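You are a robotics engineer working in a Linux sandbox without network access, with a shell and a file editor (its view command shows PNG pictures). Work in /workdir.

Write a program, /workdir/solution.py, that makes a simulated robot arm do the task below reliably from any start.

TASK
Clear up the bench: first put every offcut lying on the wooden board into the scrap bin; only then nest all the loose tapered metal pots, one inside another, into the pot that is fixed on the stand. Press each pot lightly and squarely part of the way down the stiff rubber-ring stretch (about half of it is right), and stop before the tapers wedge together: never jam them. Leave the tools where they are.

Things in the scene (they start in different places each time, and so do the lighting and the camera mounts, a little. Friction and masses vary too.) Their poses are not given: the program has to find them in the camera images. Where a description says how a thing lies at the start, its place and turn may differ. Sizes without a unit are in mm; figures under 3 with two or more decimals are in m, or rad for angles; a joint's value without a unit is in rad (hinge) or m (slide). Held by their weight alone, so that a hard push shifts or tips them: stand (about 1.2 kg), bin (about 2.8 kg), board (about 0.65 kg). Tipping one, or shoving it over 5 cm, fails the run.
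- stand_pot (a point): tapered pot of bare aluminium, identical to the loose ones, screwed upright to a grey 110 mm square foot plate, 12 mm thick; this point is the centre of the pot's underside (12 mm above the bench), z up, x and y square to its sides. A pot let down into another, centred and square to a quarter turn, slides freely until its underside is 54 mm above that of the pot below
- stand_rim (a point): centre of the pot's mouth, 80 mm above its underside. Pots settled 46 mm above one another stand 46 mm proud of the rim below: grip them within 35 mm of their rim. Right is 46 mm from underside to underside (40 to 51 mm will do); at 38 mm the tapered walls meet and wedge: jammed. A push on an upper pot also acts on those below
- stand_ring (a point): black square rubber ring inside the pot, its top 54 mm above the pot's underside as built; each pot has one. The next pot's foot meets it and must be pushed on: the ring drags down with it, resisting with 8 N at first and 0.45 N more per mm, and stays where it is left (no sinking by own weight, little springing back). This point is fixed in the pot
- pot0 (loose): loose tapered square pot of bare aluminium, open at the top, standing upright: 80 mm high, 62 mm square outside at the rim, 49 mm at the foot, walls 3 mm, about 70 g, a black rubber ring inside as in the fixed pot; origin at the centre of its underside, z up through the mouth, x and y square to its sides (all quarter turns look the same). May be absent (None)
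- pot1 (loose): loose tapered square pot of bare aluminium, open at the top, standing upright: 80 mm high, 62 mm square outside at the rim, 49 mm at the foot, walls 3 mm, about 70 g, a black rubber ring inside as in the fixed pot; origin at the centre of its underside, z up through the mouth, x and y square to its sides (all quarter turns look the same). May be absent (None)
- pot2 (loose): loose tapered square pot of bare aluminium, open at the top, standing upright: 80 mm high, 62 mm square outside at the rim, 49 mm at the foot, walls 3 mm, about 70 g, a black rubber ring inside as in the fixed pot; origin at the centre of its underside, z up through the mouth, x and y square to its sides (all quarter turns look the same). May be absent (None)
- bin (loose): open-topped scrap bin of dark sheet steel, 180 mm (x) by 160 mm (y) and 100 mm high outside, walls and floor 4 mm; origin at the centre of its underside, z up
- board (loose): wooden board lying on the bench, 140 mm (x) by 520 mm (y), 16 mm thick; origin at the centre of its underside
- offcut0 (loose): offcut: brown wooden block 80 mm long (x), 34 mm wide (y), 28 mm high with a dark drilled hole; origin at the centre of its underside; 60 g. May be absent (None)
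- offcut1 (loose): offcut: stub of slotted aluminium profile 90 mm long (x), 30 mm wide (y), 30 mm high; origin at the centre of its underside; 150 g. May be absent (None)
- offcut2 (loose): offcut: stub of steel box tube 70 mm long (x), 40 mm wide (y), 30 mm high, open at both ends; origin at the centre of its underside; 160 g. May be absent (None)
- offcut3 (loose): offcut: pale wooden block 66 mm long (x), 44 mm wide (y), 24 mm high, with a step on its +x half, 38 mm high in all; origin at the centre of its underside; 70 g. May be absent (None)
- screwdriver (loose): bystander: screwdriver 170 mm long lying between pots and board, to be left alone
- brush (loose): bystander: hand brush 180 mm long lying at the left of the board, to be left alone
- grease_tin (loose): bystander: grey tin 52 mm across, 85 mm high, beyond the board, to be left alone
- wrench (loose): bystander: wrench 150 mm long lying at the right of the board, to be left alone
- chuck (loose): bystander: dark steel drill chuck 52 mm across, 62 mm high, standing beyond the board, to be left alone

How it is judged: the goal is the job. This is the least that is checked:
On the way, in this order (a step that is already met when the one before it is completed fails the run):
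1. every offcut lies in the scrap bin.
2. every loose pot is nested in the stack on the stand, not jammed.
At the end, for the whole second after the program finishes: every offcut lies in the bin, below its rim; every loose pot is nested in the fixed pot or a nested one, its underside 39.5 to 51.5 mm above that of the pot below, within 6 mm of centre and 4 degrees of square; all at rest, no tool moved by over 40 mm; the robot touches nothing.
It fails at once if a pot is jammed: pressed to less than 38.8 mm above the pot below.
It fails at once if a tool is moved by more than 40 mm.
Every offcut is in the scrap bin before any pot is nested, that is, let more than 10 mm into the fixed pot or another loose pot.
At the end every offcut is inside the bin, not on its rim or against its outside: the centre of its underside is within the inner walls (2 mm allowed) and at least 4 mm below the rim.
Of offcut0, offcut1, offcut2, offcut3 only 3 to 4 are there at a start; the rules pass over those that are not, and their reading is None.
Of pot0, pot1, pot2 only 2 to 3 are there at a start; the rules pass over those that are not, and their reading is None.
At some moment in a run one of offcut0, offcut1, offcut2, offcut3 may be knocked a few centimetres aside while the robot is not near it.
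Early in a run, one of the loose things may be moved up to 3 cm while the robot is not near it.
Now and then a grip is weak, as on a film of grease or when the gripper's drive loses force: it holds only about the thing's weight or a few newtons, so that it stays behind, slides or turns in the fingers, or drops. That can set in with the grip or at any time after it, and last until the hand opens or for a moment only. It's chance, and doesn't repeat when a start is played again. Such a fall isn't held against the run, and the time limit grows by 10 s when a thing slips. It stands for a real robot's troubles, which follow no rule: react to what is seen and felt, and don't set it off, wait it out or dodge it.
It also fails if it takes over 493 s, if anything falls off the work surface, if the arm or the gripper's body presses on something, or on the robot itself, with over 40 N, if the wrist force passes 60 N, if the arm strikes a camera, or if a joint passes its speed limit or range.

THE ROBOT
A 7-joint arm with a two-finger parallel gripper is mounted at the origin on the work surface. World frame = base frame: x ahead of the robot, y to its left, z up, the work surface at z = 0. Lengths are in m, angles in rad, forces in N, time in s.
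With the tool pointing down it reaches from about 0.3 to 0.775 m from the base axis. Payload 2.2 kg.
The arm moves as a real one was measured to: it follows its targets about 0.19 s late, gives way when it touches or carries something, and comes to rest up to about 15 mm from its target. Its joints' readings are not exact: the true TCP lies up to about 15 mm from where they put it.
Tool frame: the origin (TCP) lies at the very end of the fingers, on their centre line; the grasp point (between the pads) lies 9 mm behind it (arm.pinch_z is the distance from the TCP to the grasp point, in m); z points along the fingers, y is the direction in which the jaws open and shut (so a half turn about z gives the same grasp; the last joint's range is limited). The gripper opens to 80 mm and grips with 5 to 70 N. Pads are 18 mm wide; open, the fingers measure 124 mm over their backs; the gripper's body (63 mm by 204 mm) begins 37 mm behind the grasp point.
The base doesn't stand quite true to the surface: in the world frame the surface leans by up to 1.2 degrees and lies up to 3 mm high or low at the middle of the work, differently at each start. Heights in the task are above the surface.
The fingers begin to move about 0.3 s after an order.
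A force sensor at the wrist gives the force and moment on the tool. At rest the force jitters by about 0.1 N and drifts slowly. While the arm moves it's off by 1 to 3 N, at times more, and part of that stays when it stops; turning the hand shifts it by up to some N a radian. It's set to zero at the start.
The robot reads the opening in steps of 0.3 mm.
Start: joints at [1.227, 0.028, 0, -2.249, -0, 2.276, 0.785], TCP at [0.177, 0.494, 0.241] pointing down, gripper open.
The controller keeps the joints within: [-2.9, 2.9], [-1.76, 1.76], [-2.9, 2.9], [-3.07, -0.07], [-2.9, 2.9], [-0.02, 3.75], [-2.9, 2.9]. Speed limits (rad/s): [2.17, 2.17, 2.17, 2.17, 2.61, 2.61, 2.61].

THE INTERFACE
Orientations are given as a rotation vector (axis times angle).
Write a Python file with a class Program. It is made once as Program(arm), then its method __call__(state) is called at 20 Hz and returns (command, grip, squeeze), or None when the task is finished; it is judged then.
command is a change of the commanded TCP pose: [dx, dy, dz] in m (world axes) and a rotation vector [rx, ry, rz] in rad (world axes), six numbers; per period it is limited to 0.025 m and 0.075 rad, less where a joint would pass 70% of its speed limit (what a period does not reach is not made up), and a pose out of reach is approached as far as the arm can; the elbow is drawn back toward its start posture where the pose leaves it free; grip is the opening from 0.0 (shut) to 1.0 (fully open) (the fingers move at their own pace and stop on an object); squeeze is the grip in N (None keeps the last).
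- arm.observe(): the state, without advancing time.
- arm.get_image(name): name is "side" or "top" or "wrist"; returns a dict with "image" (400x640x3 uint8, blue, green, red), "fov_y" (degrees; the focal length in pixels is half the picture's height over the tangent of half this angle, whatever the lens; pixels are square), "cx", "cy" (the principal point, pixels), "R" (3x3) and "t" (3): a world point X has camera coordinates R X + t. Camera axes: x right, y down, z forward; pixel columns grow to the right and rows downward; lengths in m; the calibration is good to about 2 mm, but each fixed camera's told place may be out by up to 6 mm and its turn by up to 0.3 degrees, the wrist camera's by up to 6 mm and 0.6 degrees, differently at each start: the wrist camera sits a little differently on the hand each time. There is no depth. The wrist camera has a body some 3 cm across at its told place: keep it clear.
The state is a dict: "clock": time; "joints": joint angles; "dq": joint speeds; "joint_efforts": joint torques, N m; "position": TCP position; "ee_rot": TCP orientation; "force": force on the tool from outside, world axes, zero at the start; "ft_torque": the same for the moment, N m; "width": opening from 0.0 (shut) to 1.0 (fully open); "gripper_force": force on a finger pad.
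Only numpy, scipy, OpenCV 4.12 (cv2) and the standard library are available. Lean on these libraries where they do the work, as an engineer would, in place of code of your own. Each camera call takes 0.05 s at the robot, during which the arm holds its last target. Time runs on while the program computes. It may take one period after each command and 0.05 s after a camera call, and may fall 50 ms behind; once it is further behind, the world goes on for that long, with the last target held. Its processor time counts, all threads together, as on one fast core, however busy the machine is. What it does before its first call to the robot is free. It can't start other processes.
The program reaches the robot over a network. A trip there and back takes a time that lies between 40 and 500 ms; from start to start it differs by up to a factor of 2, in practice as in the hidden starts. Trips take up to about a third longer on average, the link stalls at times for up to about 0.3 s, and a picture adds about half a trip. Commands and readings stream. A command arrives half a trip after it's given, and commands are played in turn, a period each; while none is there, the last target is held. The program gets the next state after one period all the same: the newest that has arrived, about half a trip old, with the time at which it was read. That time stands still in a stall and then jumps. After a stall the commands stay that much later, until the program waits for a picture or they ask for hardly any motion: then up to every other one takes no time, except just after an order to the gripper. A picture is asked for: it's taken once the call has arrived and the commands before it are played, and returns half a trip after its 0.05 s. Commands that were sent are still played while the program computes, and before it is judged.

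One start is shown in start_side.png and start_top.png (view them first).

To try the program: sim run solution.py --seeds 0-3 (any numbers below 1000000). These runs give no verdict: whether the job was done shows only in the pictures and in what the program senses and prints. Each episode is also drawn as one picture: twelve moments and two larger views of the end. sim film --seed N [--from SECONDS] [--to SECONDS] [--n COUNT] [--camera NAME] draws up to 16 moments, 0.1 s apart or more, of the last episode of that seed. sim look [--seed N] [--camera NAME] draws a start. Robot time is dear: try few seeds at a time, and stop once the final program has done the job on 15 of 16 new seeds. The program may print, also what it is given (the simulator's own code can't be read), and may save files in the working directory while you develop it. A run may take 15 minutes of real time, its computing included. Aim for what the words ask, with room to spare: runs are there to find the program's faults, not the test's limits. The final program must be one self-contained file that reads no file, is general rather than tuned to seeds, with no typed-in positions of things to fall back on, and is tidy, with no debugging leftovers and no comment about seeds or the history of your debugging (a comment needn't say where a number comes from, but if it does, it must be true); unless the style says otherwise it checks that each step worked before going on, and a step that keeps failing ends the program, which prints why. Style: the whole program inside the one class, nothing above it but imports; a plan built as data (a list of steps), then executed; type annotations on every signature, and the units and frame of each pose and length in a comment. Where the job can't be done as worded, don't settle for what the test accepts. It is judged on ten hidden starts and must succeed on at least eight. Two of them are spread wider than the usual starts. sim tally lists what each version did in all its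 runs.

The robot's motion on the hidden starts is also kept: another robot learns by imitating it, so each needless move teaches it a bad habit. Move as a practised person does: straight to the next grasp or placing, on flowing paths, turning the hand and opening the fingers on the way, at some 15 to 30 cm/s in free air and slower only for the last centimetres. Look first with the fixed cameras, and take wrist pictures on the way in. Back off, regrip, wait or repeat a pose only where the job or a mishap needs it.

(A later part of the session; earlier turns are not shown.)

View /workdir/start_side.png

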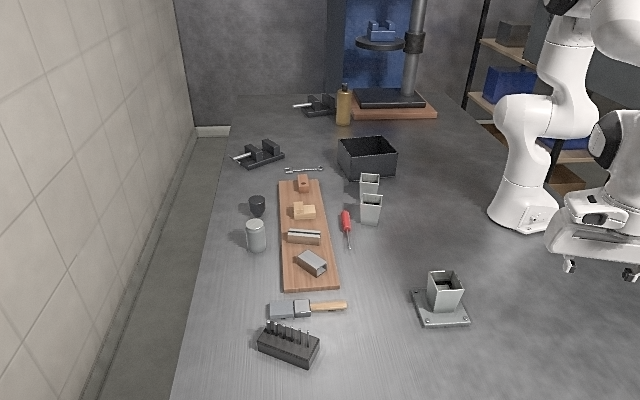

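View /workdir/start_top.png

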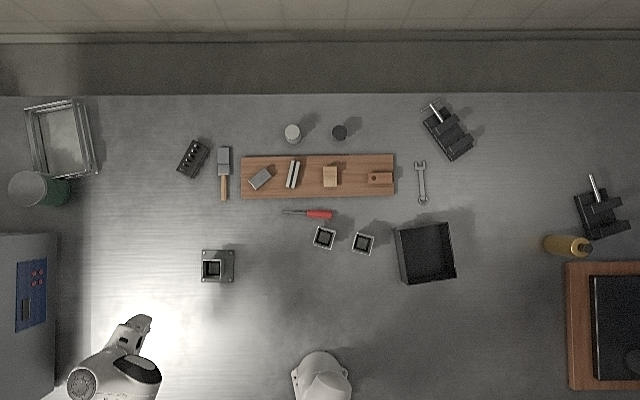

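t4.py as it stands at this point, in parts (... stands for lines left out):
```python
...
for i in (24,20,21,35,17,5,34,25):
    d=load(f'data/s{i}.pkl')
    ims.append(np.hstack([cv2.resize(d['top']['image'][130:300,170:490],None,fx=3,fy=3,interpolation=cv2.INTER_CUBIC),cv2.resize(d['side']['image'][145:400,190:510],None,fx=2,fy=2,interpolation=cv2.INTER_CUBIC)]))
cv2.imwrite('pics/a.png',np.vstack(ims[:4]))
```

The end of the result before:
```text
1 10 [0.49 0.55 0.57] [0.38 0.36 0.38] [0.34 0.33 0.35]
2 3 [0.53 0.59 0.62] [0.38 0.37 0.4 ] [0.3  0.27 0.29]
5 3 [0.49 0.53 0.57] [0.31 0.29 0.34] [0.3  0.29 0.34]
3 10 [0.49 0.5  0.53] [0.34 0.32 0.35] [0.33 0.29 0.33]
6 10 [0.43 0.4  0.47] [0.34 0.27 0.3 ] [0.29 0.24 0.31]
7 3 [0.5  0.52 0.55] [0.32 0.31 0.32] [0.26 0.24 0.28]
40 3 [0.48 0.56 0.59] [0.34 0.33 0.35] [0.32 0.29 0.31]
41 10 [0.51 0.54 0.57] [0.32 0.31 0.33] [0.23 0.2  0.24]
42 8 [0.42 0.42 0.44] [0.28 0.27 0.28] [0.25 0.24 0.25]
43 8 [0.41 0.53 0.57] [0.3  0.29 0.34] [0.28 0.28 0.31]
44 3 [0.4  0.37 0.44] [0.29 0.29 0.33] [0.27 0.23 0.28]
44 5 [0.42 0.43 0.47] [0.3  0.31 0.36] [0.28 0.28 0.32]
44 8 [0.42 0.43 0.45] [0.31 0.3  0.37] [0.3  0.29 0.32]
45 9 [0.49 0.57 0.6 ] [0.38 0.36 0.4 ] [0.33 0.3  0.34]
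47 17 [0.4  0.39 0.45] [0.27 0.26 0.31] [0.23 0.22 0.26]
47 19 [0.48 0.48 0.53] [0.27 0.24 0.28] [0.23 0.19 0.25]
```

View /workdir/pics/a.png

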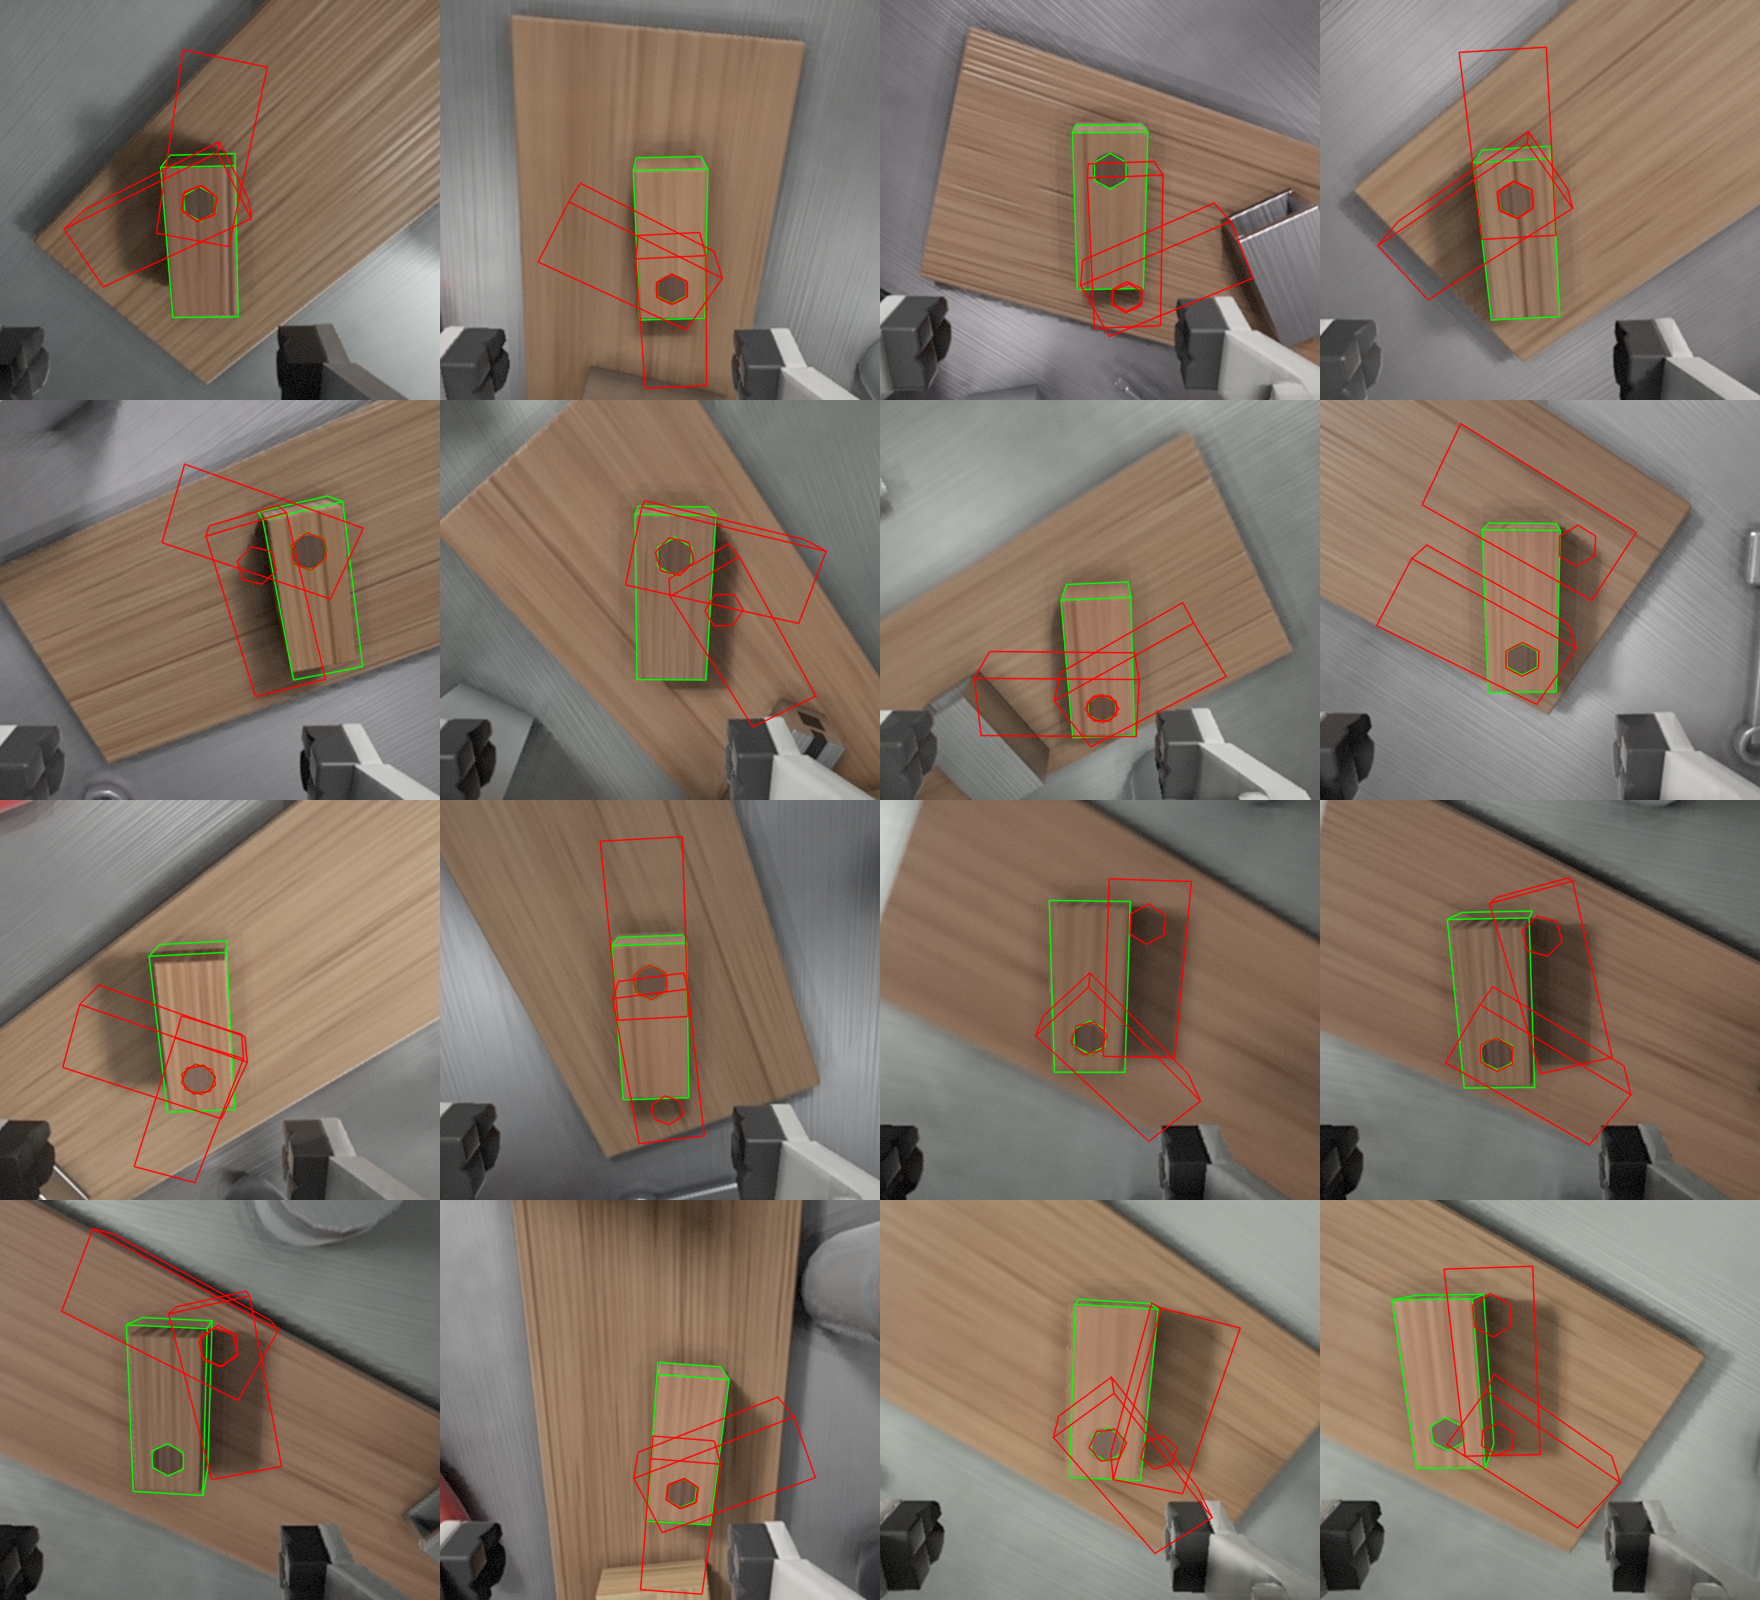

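```bash
cd /workdir && python3 - <<'E'
from u import *
for run,t0 in ((1,60),(2,31),(3,24),(4,36),(4,53),(6,26),(7,53),(43,8)):
    log,pics,fits=load(f'data/r{run}.pkl');last=None;o=[]
    for l in log:
        if l['clock']<t0-1: continue
        if l['g']>0 and l['clock']>t0+.5: break
        k=(round(l['width']*80,1),round(l['gripper_force']/5)*5)
        if k!=last and l['width']*80<62: o.append('%.2f w%.1f f%d z%.0f Fz%.0f'%(l['clock'],*k,l['hand'][2]*1e3,l['force'][2]))
        last=k
    print(run,' | '.join(o[-14:]));print()
E
```

```text
1 60.12 w60.1 f50 z64 Fz0 | 60.17 w59.8 f50 z64 Fz1 | 60.52 w59.3 f30 z71 Fz-2 | 60.58 w58.8 f50 z76 Fz-2

2 30.67 w59.8 f50 z63 Fz1 | 30.87 w59.1 f50 z63 Fz-1

3 24.34 w61.6 f0 z19 Fz0 | 24.39 w56.8 f0 z19 Fz0 | 24.44 w51.8 f0 z19 Fz1 | 24.49 w46.8 f0 z19 Fz1 | 24.54 w43.5 f50 z19 Fz-0

4 35.62 w60.3 f15 z66 Fz-1 | 35.67 w59.8 f50 z66 Fz1 | 38.15 w59.1 f50 z199 Fz-1

4 52.56 w59.8 f50 z65 Fz1 | 53.26 w59.6 f50 z120 Fz-1 | 53.31 w59.1 f50 z125 Fz-0

6 25.88 w58.3 f0 z37 Fz0 | 25.93 w53.6 f0 z37 Fz-0 | 25.98 w48.5 f0 z37 Fz0 | 26.02 w44.5 f0 z37 Fz0 | 26.08 w39.5 f50 z37 Fz-0 | 28.78 w39.7 f20 z199 Fz-1 | 28.83 w39.7 f10 z196 Fz-1 | 28.88 w39.5 f50 z192 Fz-1

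7 52.62 w60.1 f50 z62 Fz0 | 52.76 w59.8 f50 z62 Fz-3 | 52.82 w58.6 f50 z63 Fz-1

43 7.87 w58.3 f0 z34 Fz0 | 7.92 w52.5 f0 z34 Fz0 | 7.97 w47.8 f0 z34 Fz0 | 8.03 w43.5 f50 z34 Fz-0 | 8.38 w43.5 f20 z34 Fz-0 | 8.42 w43.5 f15 z34 Fz-1
```

```bash
cd /workdir && export OMP_NUM_THREADS=1 OPENBLAS_NUM_THREADS=1 && cat > t13.py <<'E'
from t6 import *
ims=[]
for run in sys.argv[1:]:
    log,pics,fits=load(f'data/r{run}.pkl');c,s=pics[:2]
    v=P.View(c,T(c));sd=P.View(s,T(s));im=cv2.resize(c['image'],None,fx=2,fy=2,interpolation=cv2.INTER_CUBIC)
    p.board=p.find_board(v);b=p.bin=p.find_bin(v,sd);tins=p.find_tools(v,sd);st,pots=p.find_pots(v,sd);off=p.find_offcuts(v,sd,list(p.offcut_shapes))
    for t in [p.board,b]+tins+off: draw(im,v,t.shape,t.pose,2)
    for t in pots: draw(im,v,p.mouth,t.pose,2,(0,255,255))
    draw(im,v,p.stand_from_side,st.pose,2,(255,0,255));cv2.putText(im,run,(330,200),0,.7,(0,0,255),2)
    print(run,[(round(t.rating,2),t.pose[:2]) for t in tins]);ims.append(im[170:600,320:960])
while len(ims)%3: ims.append(ims[0]*0)
cv2.imwrite('pics/a.png',np.vstack([np.hstack(ims[i:i+3]) for i in range(0,len(ims),3)]))
E
python3 t13.py 40 41 42 43 44 45 46 47
```

View /workdir/pics/a.png

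```text
40 [(0.7, array([0.78, 0.14])), (0.74, array([ 0.78, -0.11]))]
41 [(0.73, array([0.74, 0.15])), (0.72, array([ 0.81, -0.05]))]
42 [(0.7, array([0.82, 0.1 ])), (0.7, array([ 0.78, -0.09]))]
43 [(0.78, array([0.75, 0.06])), (0.78, array([ 0.84, -0.11]))]
44 [(0.28, array([0.81, 0.08])), (0.83, array([ 0.82, -0.07]))]
45 [(0.67, array([0.79, 0.09])), (0.75, array([ 0.82, -0.09]))]
46 [(0.73, array([0.81, 0.08])), (0.72, array([ 0.9 , -0.21]))]
47 [(0.54, array([0.78, 0.09])), (0.8, array([ 0.8 , -0.05]))]
```

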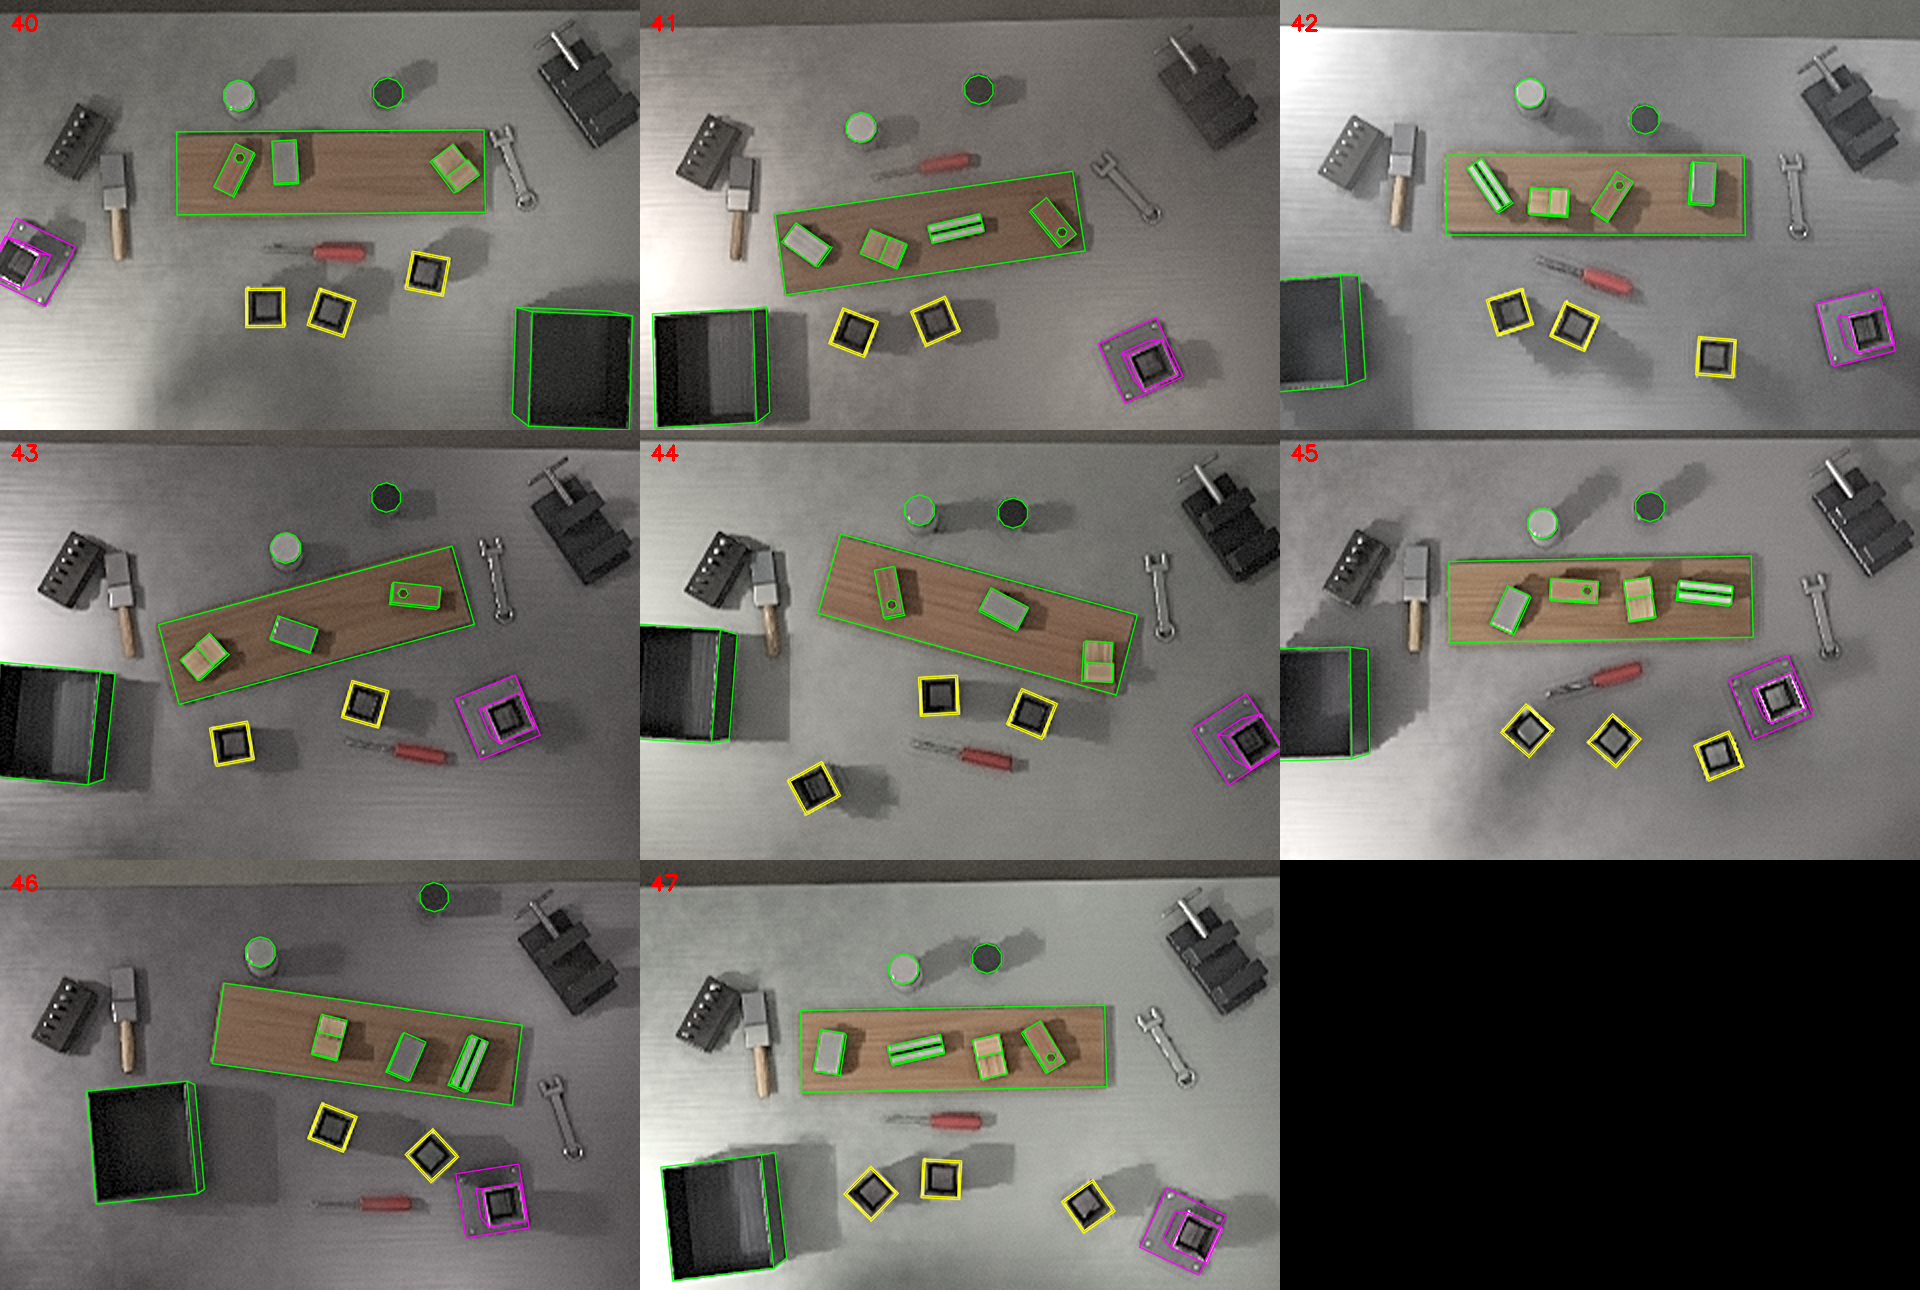

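```bash
cd /workdir && python3 - <<'E'
from ed import *
rep('''        rating: float = 0.0                # how well the top camera showed it, 0 to 1
''','''        rating: float = 0.0                # how well the top camera showed it, 0 to 1; 0 if the pose is not from there
''')
rep('''        self.last_held = self.aim.copy()           # hand pose at which they last pressed on it
''','''        self.landing = np.zeros(2)                 # where it would come down if it fell now: x, y, world frame
''')
rep('''    POT_GRIP =''','''    BUMP = 25.0            # N on the wrist that counts as a collision
    POT_GRIP =''')
rep('''            for _ in range(self.ATTEMPTS):
                try:
''','''            for attempt in range(self.ATTEMPTS):
                try:
                    if attempt:
                        yield from self.settle()
''')
rep('''            yield from self.search(pot)
''','''            yield from self.search(pot)
        if pot.shape is self.toppled_pot:
            yield from self.stand_up(pot)
''')
between('    def wrist_turns(','    # ------------------------------------------------------------------ the bin','''    @staticmethod
    def toppled_grasps(pot: Program.Thing) -> list[tuple[float, np.ndarray]]:
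        """(penalty, hand pose in the toppled pot's frame): across its side walls, leaning toward its mouth."""
        return [(abs(lean - 0.6), np.array([0.016, 0, 0.036, yaw, 0, lean]))
                for yaw in (0, np.pi) for lean in (0.3, 0.45, 0.6, 0.8)]

    @staticmethod
    def easy_yaw(place: np.ndarray) -> float:
        """Yaw, rad, of the hand over a place (x, y in m, either frame) with the last joint at the middle of its range."""
        return float(np.pi / 4 + np.arctan2(place[1], place[0]))

    def wrist_turns(self, pose: np.ndarray) -> bool:
        """Whether the last joint, with some range in hand, allows a hand pose's yaw."""
        return abs(self.easy_yaw(pose) - pose[3]) < 2.65 - 0.5 * np.linalg.norm(pose[4:])

    def best_pose(self, options: list[tuple[float, np.ndarray]], thing: Program.Thing, opening: float) -> np.ndarray:
        """Of (cost, hand pose in the world frame) pairs for handling a thing with the fingers `opening`, m, apart:
        the cheapest pose that keeps clear of the neighbours and does not lean out of reach."""
        costs, poses = map(np.array, zip(*[option for option in options if self.wrist_turns(option[1])]))
        room = self.clearance(poses, self.obstacles(thing), opening)
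        wrists = np.array([self.put(pose, np.array([0, 0, 0.33])) for pose in poses]) - [0, 0, 0.33]   # from the shoulder
        strain = np.maximum(np.abs(np.linalg.norm(wrists, axis=1) - 0.55) - 0.2, 0)
        return poses[np.argmin(costs + 250 * np.maximum(0.012 - room, 0) + 60 * strain)]

    def choose_grasp(self, thing: Program.Thing, opening: float, grasps: Callable[[Program.Thing], list],
                     next_yaw: Callable[[float], float]) -> np.ndarray:
        """The best grasp (hand pose, world frame), counting the turning to it and on to `next_yaw`, rad."""
        options = []
        for penalty, grasp in grasps(thing):
            pose = self.pose_of(self.frame(thing.pose) @ self.frame(grasp), self.easy_yaw(thing.pose))
            options.append((penalty + 0.4 * (abs(pose[3] - self.aim[3]) + abs(next_yaw(pose[3]) - pose[3])), pose))
        return self.best_pose(options, thing, opening)

    def fetch(self, thing: Program.Thing, opening: float, grasps: Callable[[Program.Thing], list],
              next_yaw: Callable[[float], float]) -> Iterator[np.ndarray]:
        """Go over a thing with the fingers `opening`, m, apart, sight it, come down, and order the grip."""
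        hover = self.choose_grasp(thing, opening, grasps, next_yaw) + self.shift
        hover[2] = thing.pose[2] + self.shift[2] + thing.shape.size[2] + (0.05 if thing.shape is self.pot else 0.07)
        yield from self.travel(hover, opening=opening)
        top = self.sight(thing)[2] + thing.shape.size[2]
        grasp = self.choose_grasp(thing, opening, grasps, next_yaw) + self.shift
        above = self.raised(grasp, top + 0.035 - grasp[2])
        if np.linalg.norm((above - self.aim)[[0, 1, 3]] * self.METRIC[[0, 1, 3]]) > 0.05:    # it has been moved
            yield from self.travel(above)
        yield from self.follow(self.rounded([self.aim, above, grasp], 0.04), slow=top + 0.012 - grasp[2])
        self.opening, self.carried, self.landing = 0.0, thing, thing.pose[:2]
        yield self.command(0.0)

    def let_go(self, opening: float, rise: float) -> None:
        """Order the fingers to open to `opening`, m; the hand is then to leave straight up for `rise`, m."""
        self.opening, self.rise, self.load, self.carried = min(opening, self.JAWS), rise, None, None

    # ------------------------------------------------------------------ when something is dropped

    def watch_grip(self) -> None:
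        """Raise a mishap when the fingers have closed on nothing, noting where the thing should be looked for."""
        thing = self.carried
        if thing is None:
            return
        if self.state["width"] * self.JAWS > thing.shape.size[1] - 0.012:
            if self.state["gripper_force"] > 0.2:
                self.landing = self.in_flight(0.2, 0)[-1, :2] - self.shift[:2]
            return
        thing.rating = 0.0
        if np.linalg.norm(self.landing - thing.pose[:2]) > 0.035:
            thing.pose, thing.astray = np.r_[self.landing, thing.pose[2:]], True
        self.let_go(thing.shape.size[1] + 0.015, 0.0)
        raise self.Mishap("it slipped out of the fingers")

    def search(self, thing: Program.Thing) -> Iterator[np.ndarray]:
        """Look from above for a thing that is astray, at its likeliest place and then around that."""
        is_pot = thing in self.pots
        for offset in ((0, 0), (0, 0.17), (0, -0.17), (-0.17, 0), (0.17, 0)):                 # m, world frame
            centre = thing.pose[:2] + offset
            yaw = np.clip(self.aim[3], self.easy_yaw(centre) - 2.2, self.easy_yaw(centre) + 2.2)
            place = centre + 0.06 * np.array([np.cos(yaw), np.sin(yaw)])                      # the camera looks back
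            place *= np.clip(np.linalg.norm(place), 0.35, 0.7) / np.linalg.norm(place)
            height = max(0.3, self.stack.pose[2] + 0.17)
            yield from self.travel(np.r_[place, height, yaw, 0, 0] + self.shift, opening=self.JAWS)
            view = self.picture("wrist")
            if (is_pot and self.spot_on_stack(thing, view)) or self.spot(thing, view, centre):
                thing.astray, thing.rating = False, 0.0
                return
            if not is_pot and self.over(self.bin, thing.pose, 0.01):
                break
        if is_pot or not self.over(self.bin, thing.pose, 0.1):
            raise self.Mishap("it is not to be found")
        thing.pose, thing.astray = self.bin.pose.copy(), False           # it is nowhere around the bin, so it fell in

    def spot_on_stack(self, pot: Program.Thing, view: Program.View) -> bool:
        """Whether a wrist picture shows the pot upright in or on the stack; if so, its pose is noted."""
        mouth = self.stack.pose + self.shift
        rating, pose = self.sight_mouth(view, self.raised(mouth, 0.066), (0.009, 0.009, 0.012, 0.16))
        if rating < 0.45 or pose[2] < mouth[2] + 0.04:
            return False
        pot.pose, pot.shape = np.r_[pose[:4], 0, 0] - self.shift, self.pot
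        self.in_stack = pot if self.seat is not None and pose[2] < mouth[2] + 0.063 else None
        return True

    def spot(self, thing: Program.Thing, view: Program.View, centre: np.ndarray) -> bool:
        """Whether a wrist picture shows a thing lying near `centre` (x, y in m, world frame), in any of the ways it
        can lie; if so, these are noted. Other known things, and what lay there from the start, are passed over."""
        taken = np.zeros(view.tone.shape[:2], np.float32)
        for other in self.standing(thing):
            top = self.put(other.pose, self.loop(other.shape.size[0] / 2, other.shape.size[1] / 2, other.shape.size[2]))
            corners = view.project(np.r_[top, top * [1, 1, 0]] + self.shift[:3])
            cv2.fillConvexPoly(taken, cv2.convexHull(np.clip(corners, -9999, 9999).astype(np.int32)), 1.0)
        places = self.lattice(np.r_[centre, 0, 0, 0, 0], (0.17, 0.17), (0.005, 0.005))[:, :3]
        places[:, 2] = self.board_shape.size[2] * self.over(self.board, places, 0.0)
        found = []
        for shape in self.ways_to_lie["pot" if thing in self.pots else thing.name]:
            origins = places + self.shift[:3] + [0, 0, self.POT_HEIGHT * (shape is self.pot)]
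            origins = origins[view.sample(taken, view.project(origins + [0, 0, shape.size[2]]))[:, 0] < 0.5]
            poses = self.spread(origins, origins[:, 2:], shape.turn, 0.2)
            rate, before = self.thing_rater(view, thing.name, shape), self.thing_rater(self.first_top, thing.name, shape)
            for rating, pose in self.peaks(rate, poses, (0.005, 0.005, 0.008, 0.2), (2.5, 1.5, 1.0, 0.7), 4, 0.04):
                pose = pose - self.shift
                old = self.seek(before, pose, (0.012, 0.012, 0, 0), (0.004, 0.004, 0, 0.1), (1.0, 0.7))[0] > 0.8 * rating
                if rating > 0.4 and (not old or shape is self.pot or self.over(self.board, pose, -0.02)):
                    found.append((rating + 0.05 * (shape is thing.shape), pose, shape))
        if found:
            _, thing.pose, thing.shape = max(found, key=lambda entry: entry[0])
        return bool(found)

    def stand_up(self, pot: Program.Thing) -> Iterator[np.ndarray]:
        """Grip a toppled pot, swing it upright and set it down where it lay."""
        if self.carried is None:
            yield from self.fetch(pot, self.JAWS, self.toppled_grasps, lambda yaw: yaw)
            yield from self.hold(0.45)
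            self.grip = np.linalg.inv(self.frame(pot.pose + self.shift)) @ self.frame(self.aim)
        in_upright = self.frame(np.array([0.028, 0, -0.036, 0, 0, -1.45])) @ self.grip
        uprights = [pot.pose + [0, 0, self.POT_HEIGHT, eighth * np.pi / 4, 0, 0] for eighth in range(8)]
        hands = [self.pose_of(self.frame(pose) @ in_upright, self.easy_yaw(pose)) for pose in uprights]
        hand = self.best_pose([(0.4 * abs(hand[3] - self.aim[3]), hand) for hand in hands], pot, self.JAWS)
        self.load, self.rise = np.array([0.05, 0.033, -0.07]), 0.02
        yield from self.travel(hand + self.shift, slow=0.025)
        self.let_go(self.JAWS, 0.05)
        pot.pose = self.pose_of(self.frame(hand) @ np.linalg.inv(in_upright), 0.0)
        pot.shape = self.pot
        yield from self.settle()

''')
rep('''        self.load: np.ndarray | None''','''        self.grip = np.eye(4)                      # the hand in the frame of a toppled pot that it holds, m
        self.load: np.ndarray | None''')
between('    def sight_mouth(','    def gripped_pose(','''    def sight_mouth(self, view: Program.View, guess: np.ndarray, reach: tuple[float, ...]) -> tuple[float, np.ndarray]:
        """Rating and pose, arm frame, of a pot's mouth within reach (x, y, z in m, yaw in rad) of a guess."""
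        rate = self.rater(view, self.mouth_and_ring)
        pose = self.seek(rate, guess, reach, (0.003, 0.003, 0.006, 0.08), (2.5, 1.5, 1.0, 0.7))[1]
        pose = self.polish(view, self.mouth, pose, (0.01, 0.01, 0.01, 0.1, 0.008, 0.008))
        return float(rate(pose[None], 0.7)[0]), pose

    def sight(self, thing: Program.Thing) -> np.ndarray:
        """Find a pot or an offcut below the hand, close to its known pose or else farther off and turned.
        Updates that pose and the shift between the frames; returns the pose in the arm frame."""
        view, guess = self.picture("wrist"), thing.pose + self.shift
        rate, fits = self.thing_rater(view, thing.name, thing.shape), []
        for reach, step in (((0.021, 0.021, 0.012, 0.16), (0.003, 0.003, 0.006, 0.08)),
                            ((0.06, 0.06, 0, thing.shape.turn / 2), (0.004, 0.004, 0.008, 0.16))):
            if thing.shape is self.pot:
                fits.append(self.sight_mouth(view, guess, reach))
            else:
                pose = self.seek(rate, guess, reach, step, (2.5, 1.5, 1.0, 0.7))[1]
                pose = self.polish(view, thing.shape, pose, (0.01, 0.01, 0.005, 0.1, 0.02, 0.02))
                fits.append((float(rate(pose[None], 0.7)[0]), pose))
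            if fits[-1][0] > 0.45:
                break
        rating, pose = max(fits, key=lambda fit: fit[0])
        if rating < 0.34:
            thing.astray = True
            raise self.Mishap("it is not where it was")
        if thing.rating > 0 and np.linalg.norm((pose - guess)[:2]) < 0.025:
            limit = 0.008 if self.shift.any() else 0.02
            self.shift[:3] += np.clip((pose - guess)[:3], -limit, limit)
        thing.pose = np.r_[pose[:4], 0, 0] - self.shift
        return pose

''')
between('    def obstacles(','    def clearance(','''    def settle(self) -> Iterator[np.ndarray]:
        """Let the arm and whatever fell come to rest. If the arm was kept from its target, go on from where it is."""
        yield from self.hold(self.trip + 2 * self.LAG)
        if np.abs((self.hand() - self.sent[-1][1]) * self.METRIC).max() > 0.015 and np.linalg.norm(self.forces[-1]) < 6:
            self.aim, self.trim = self.hand(), np.zeros(6)
            self.sent = deque([(-np.inf, self.aim.copy())], maxlen=60)

    def standing(self, skip: Program.Thing | None) -> list[Program.Thing]:
        """The things, but for one, that stand on the bench and the board and are high enough to be in the way."""
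        return [thing for thing in [self.bin, self.stack, *self.tools, *self.pots, *self.offcuts] if thing is not skip]

    def obstacles(self, skip: Program.Thing | None) -> np.ndarray:
        """Points (n, 3), m, world frame, around the tops of those things."""
        points = []
        for thing in self.standing(skip):
            x, y, z = thing.shape.size
            corners = self.loop(x / 2, y / 2, z)
            rim = np.linspace(corners, np.roll(corners, -1, 0), int(max(x, y) / 0.012), endpoint=False)
            points.append(self.put(thing.pose, thing.shape.edges[:, 0] if thing in self.tools else rim.reshape(-1, 3)))
        return np.concatenate(points)

''')
rep('''            self.aim = np.array([np.interp(time, times, column) for column in path.T])
            yield self.command()
''','''            self.aim = np.array([np.interp(time, times, column) for column in path.T])
            yield self.command()
            if np.linalg.norm(self.forces[-1]) > self.BUMP:
                for _, target in list(self.sent)[:-25:-1]:               # back the way it came
                    self.aim = target - self.trim
                    yield self.command(0.0)
                raise self.Mishap("the hand ran into something")
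''')
between('''        # How else a fallen offcut may lie.''','''        # One open fingertip''','''        # The ways in which a fallen thing may lie; a toppled pot has its mouth toward its x.
        def box(x: float, y: float, z: float) -> Program.Shape:
            return wire((x, y, z), np.pi, block(x, y, z))

        wall = np.array([[0.037, -0.031, 0.0618], [0.037, 0.031, 0.0618], [-0.0438, 0.0245, 0.0488], [-0.0438, -0.0245, 0.0488]])
        self.toppled_pot = wire((0.08, 0.062, 0.062), 2 * np.pi, outline(wall) + walls(wall, wall * [1, 1, 0] + [0.0045, 0, 0]))
        flank = np.array([[0.033, -0.019, 0.044], [0.033, 0.019, 0.044], [0.003, 0.019, 0.044],
                          [0.003, 0.005, 0.044], [-0.033, 0.005, 0.044], [-0.033, -0.019, 0.044]])
        self.ways_to_lie = {name: [shape] for name, shape in self.offcut_shapes.items()}
        self.ways_to_lie["pot"] = [self.pot, self.toppled_pot]
        self.ways_to_lie["tube"] += [box(0.07, 0.03, 0.04)]
        self.ways_to_lie["drilled block"] += [box(0.08, 0.034, 0.028), box(0.08, 0.028, 0.034)]
        self.ways_to_lie["stepped block"] += [box(0.063, 0.044, 0.032)] + [
            wire((0.066, 0.038, 0.044), 2 * np.pi, outline(flank * [1, side, 1])) for side in (1, -1)]

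''')
rep('''    def spread(places: np.ndarray, z: float, turn''','''    def spread(places: np.ndarray, z: float | np.ndarray, turn''')
between('    def refresh(','    def find_board(','''    def refresh(self, thing: Program.Thing, rate: Callable[[np.ndarray, float], np.ndarray]) -> float:
        """Rate a thing in a new top picture, and update its pose if that clearly shows it somewhere else."""
        step, blurs = (0.004, 0.004, 0, 0.1), (1.0, 0.7, 0.5)
        rating, pose = self.seek(rate, thing.pose, (0.036, 0.036, 0, min(thing.shape.turn, 0.4)), step, blurs)
        unmoved = self.seek(rate, thing.pose, (0, 0, 0, 0), step, blurs)[0]
        if rating > max(0.85 * thing.rating, 1.2 * unmoved, 0.45):
            thing.pose = pose
        return rating

''')
rep('''    def find_offcuts(''','''    def thing_rater(self, view: Program.View, name: str, shape: Program.Shape) -> Callable[[np.ndarray, float], np.ndarray]:
        """Rater of a pot or an offcut lying in one of its ways; a plain wooden box is easily mistaken for a shadow."""
        if shape is self.pot:
            return self.rater(view, self.mouth_and_ring)
        wood = view.tone[..., 0][view.tone[..., 1] > 0.18]
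        plain = shape is not self.offcut_shapes.get(name) and wood.size > 0
        return self.offcut_rater(view, name, shape, float(np.median(wood)) if plain else -np.inf)

    def find_offcuts(''')
save()
E
export OMP_NUM_THREADS=1 OPENBLAS_NUM_THREADS=1; cat > t14.py <<'E'
from t7 import *
import time
def scene(run):
    log,pics,fits=load(f'data/r{run}.pkl');c,s=pics[:2];v=P.View(c,T(c));sd=P.View(s,T(s))
    p.board=p.find_board(v);p.bin=p.find_bin(v,sd);p.tools=p.find_tools(v,sd);p.stack,p.pots=p.find_pots(v,sd);p.offcuts=p.find_offcuts(v,sd,list(p.offcut_shapes));p.first_top=v
cases=[(44,4,'drilled block',(.686,.129)),(44,11,'drilled block',(.61,.3)),(44,16,'tube',(.68,0)),(44,21,'stepped block',(.57,0)),(45,6,'tube',(.52,.42)),(46,5,'stepped block',(.66,.02)),(46,12,'tube',(.56,.13)),(46,18,'profile',(.58,-.03)),(46,25,'pot 2',(.42,-.33)),(47,6,'tube',(.48,.36)),(47,9,'profile',(.57,.2)),(47,14,'stepped block',(.6,.07)),(47,18,'drilled block',(.66,-.14)),(47,20,'drilled block',(.68,-.18)),(47,28,'pot 3',(.32,-.36))]
SH={44:(5,-5,3),45:(4,-4,8),46:(2,-10,0),47:(6,-16,2)}
ims=[];last=None
for run,i,name,c in cases:
    if run!=last: scene(run);last=run
    v,h=wview(run,i);p.shift=np.r_[np.array(SH[run])/1e3,0,0,0];t=[t for t in p.offcuts+p.pots if t.name==name][0];t0=time.time()
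    t.shape=p.ways_to_lie['pot' if 'pot' in name else name][0]
    pk=P.peaks;allp=[]
    def peaks(*a):
        o=pk(p,*a);allp.append([round(r,2) for r,_ in o]);return o
    p.peaks=peaks;ok=p.spot(t,v,np.array(c));del p.peaks
    print(run,i,name,ok,t.shape.size,allp,'%.1fs'%(time.time()-t0));im=v.im.copy()
    if ok: draw(im,v,t.shape,t.pose+p.shift)
    cv2.putText(im,f'{run} {name}',(5,20),0,.7,(0,255,255),2);ims.append(im)
cv2.imwrite('pics/a.png',np.vstack([np.hstack(ims[i:i+3]) for i in range(0,15,3)]))
E
python3 t14.py
```

View /workdir/pics/a.png

```text
44 4 drilled block True (0.08, 0.034, 0.028) [[0.62, 0.36, 0.34, 0.32], [0.61, 0.38, 0.38, 0.35], [0.51, 0.51, 0.32, 0.32]] 0.8s
44 11 drilled block True (0.08, 0.034, 0.028) [[0.59, 0.32, 0.3, 0.26], [0.55, 0.34, 0.31, 0.28], [0.41, 0.32, 0.28, 0.28]] 0.5s
44 16 tube True (0.07, 0.04, 0.03) [[0.74, 0.37, 0.32, 0.27], [0.39, 0.37, 0.33, 0.28]] 0.5s
44 21 stepped block False (0.066, 0.044, 0.038) [[0.23, 0.22, 0.22, 0.2], [0.27, 0.26, 0.26, 0.24], [0.25, 0.23, 0.22, 0.22], [0.24, 0.21, 0.21, 0.19]] 0.9s
45 6 tube False (0.07, 0.04, 0.03) [[0.4, 0.39, 0.35, 0.32], [0.42, 0.39, 0.34, 0.31]] 0.6s
46 5 stepped block True (0.066, 0.044, 0.038) [[0.75, 0.39, 0.34, 0.25], [0.7, 0.38, 0.32, 0.26], [0.5, 0.34, 0.32, 0.23], [0.5, 0.4, 0.32, 0.24]] 0.9s
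46 12 tube True (0.07, 0.04, 0.03) [[0.6, 0.4, 0.33, 0.3], [0.43, 0.41, 0.36, 0.28]] 0.6s
46 18 profile True (0.09, 0.03, 0.03) [[0.73, 0.43, 0.28, 0.25]] 0.4s
46 25 pot 2 True (0.08, 0.062, 0.062) [[0.27, 0.25, 0.22, 0.21], [0.44, 0.39, 0.36, 0.35]] 1.5s
47 6 tube False (0.07, 0.04, 0.03) [[0.35, 0.33, 0.28, 0.26], [0.31, 0.31, 0.3, 0.29]] 0.6s
47 9 profile True (0.09, 0.03, 0.03) [[0.7, 0.32, 0.3, 0.28]] 0.4s
47 14 stepped block True (0.063, 0.044, 0.032) [[0.43, 0.28, 0.22, 0.2], [0.51, 0.29, 0.24, 0.22], [0.4, 0.36, 0.26, 0.19], [0.35, 0.35, 0.24, 0.19]] 1.1s
47 18 drilled block True (0.08, 0.034, 0.028) [[0.61, 0.37, 0.3, 0.27], [0.62, 0.4, 0.36, 0.34], [0.48, 0.42, 0.38, 0.33]] 0.8s
47 20 drilled block True (0.08, 0.034, 0.028) [[0.6, 0.39, 0.29, 0.28], [0.64, 0.43, 0.35, 0.26], [0.55, 0.42, 0.41, 0.35]] 0.7s
47 28 pot 3 False (0.062, 0.062, 0.0) [[0.23, 0.23, 0.21, 0.16], [0.41, 0.34, 0.33, 0.33]] 1.5s
```

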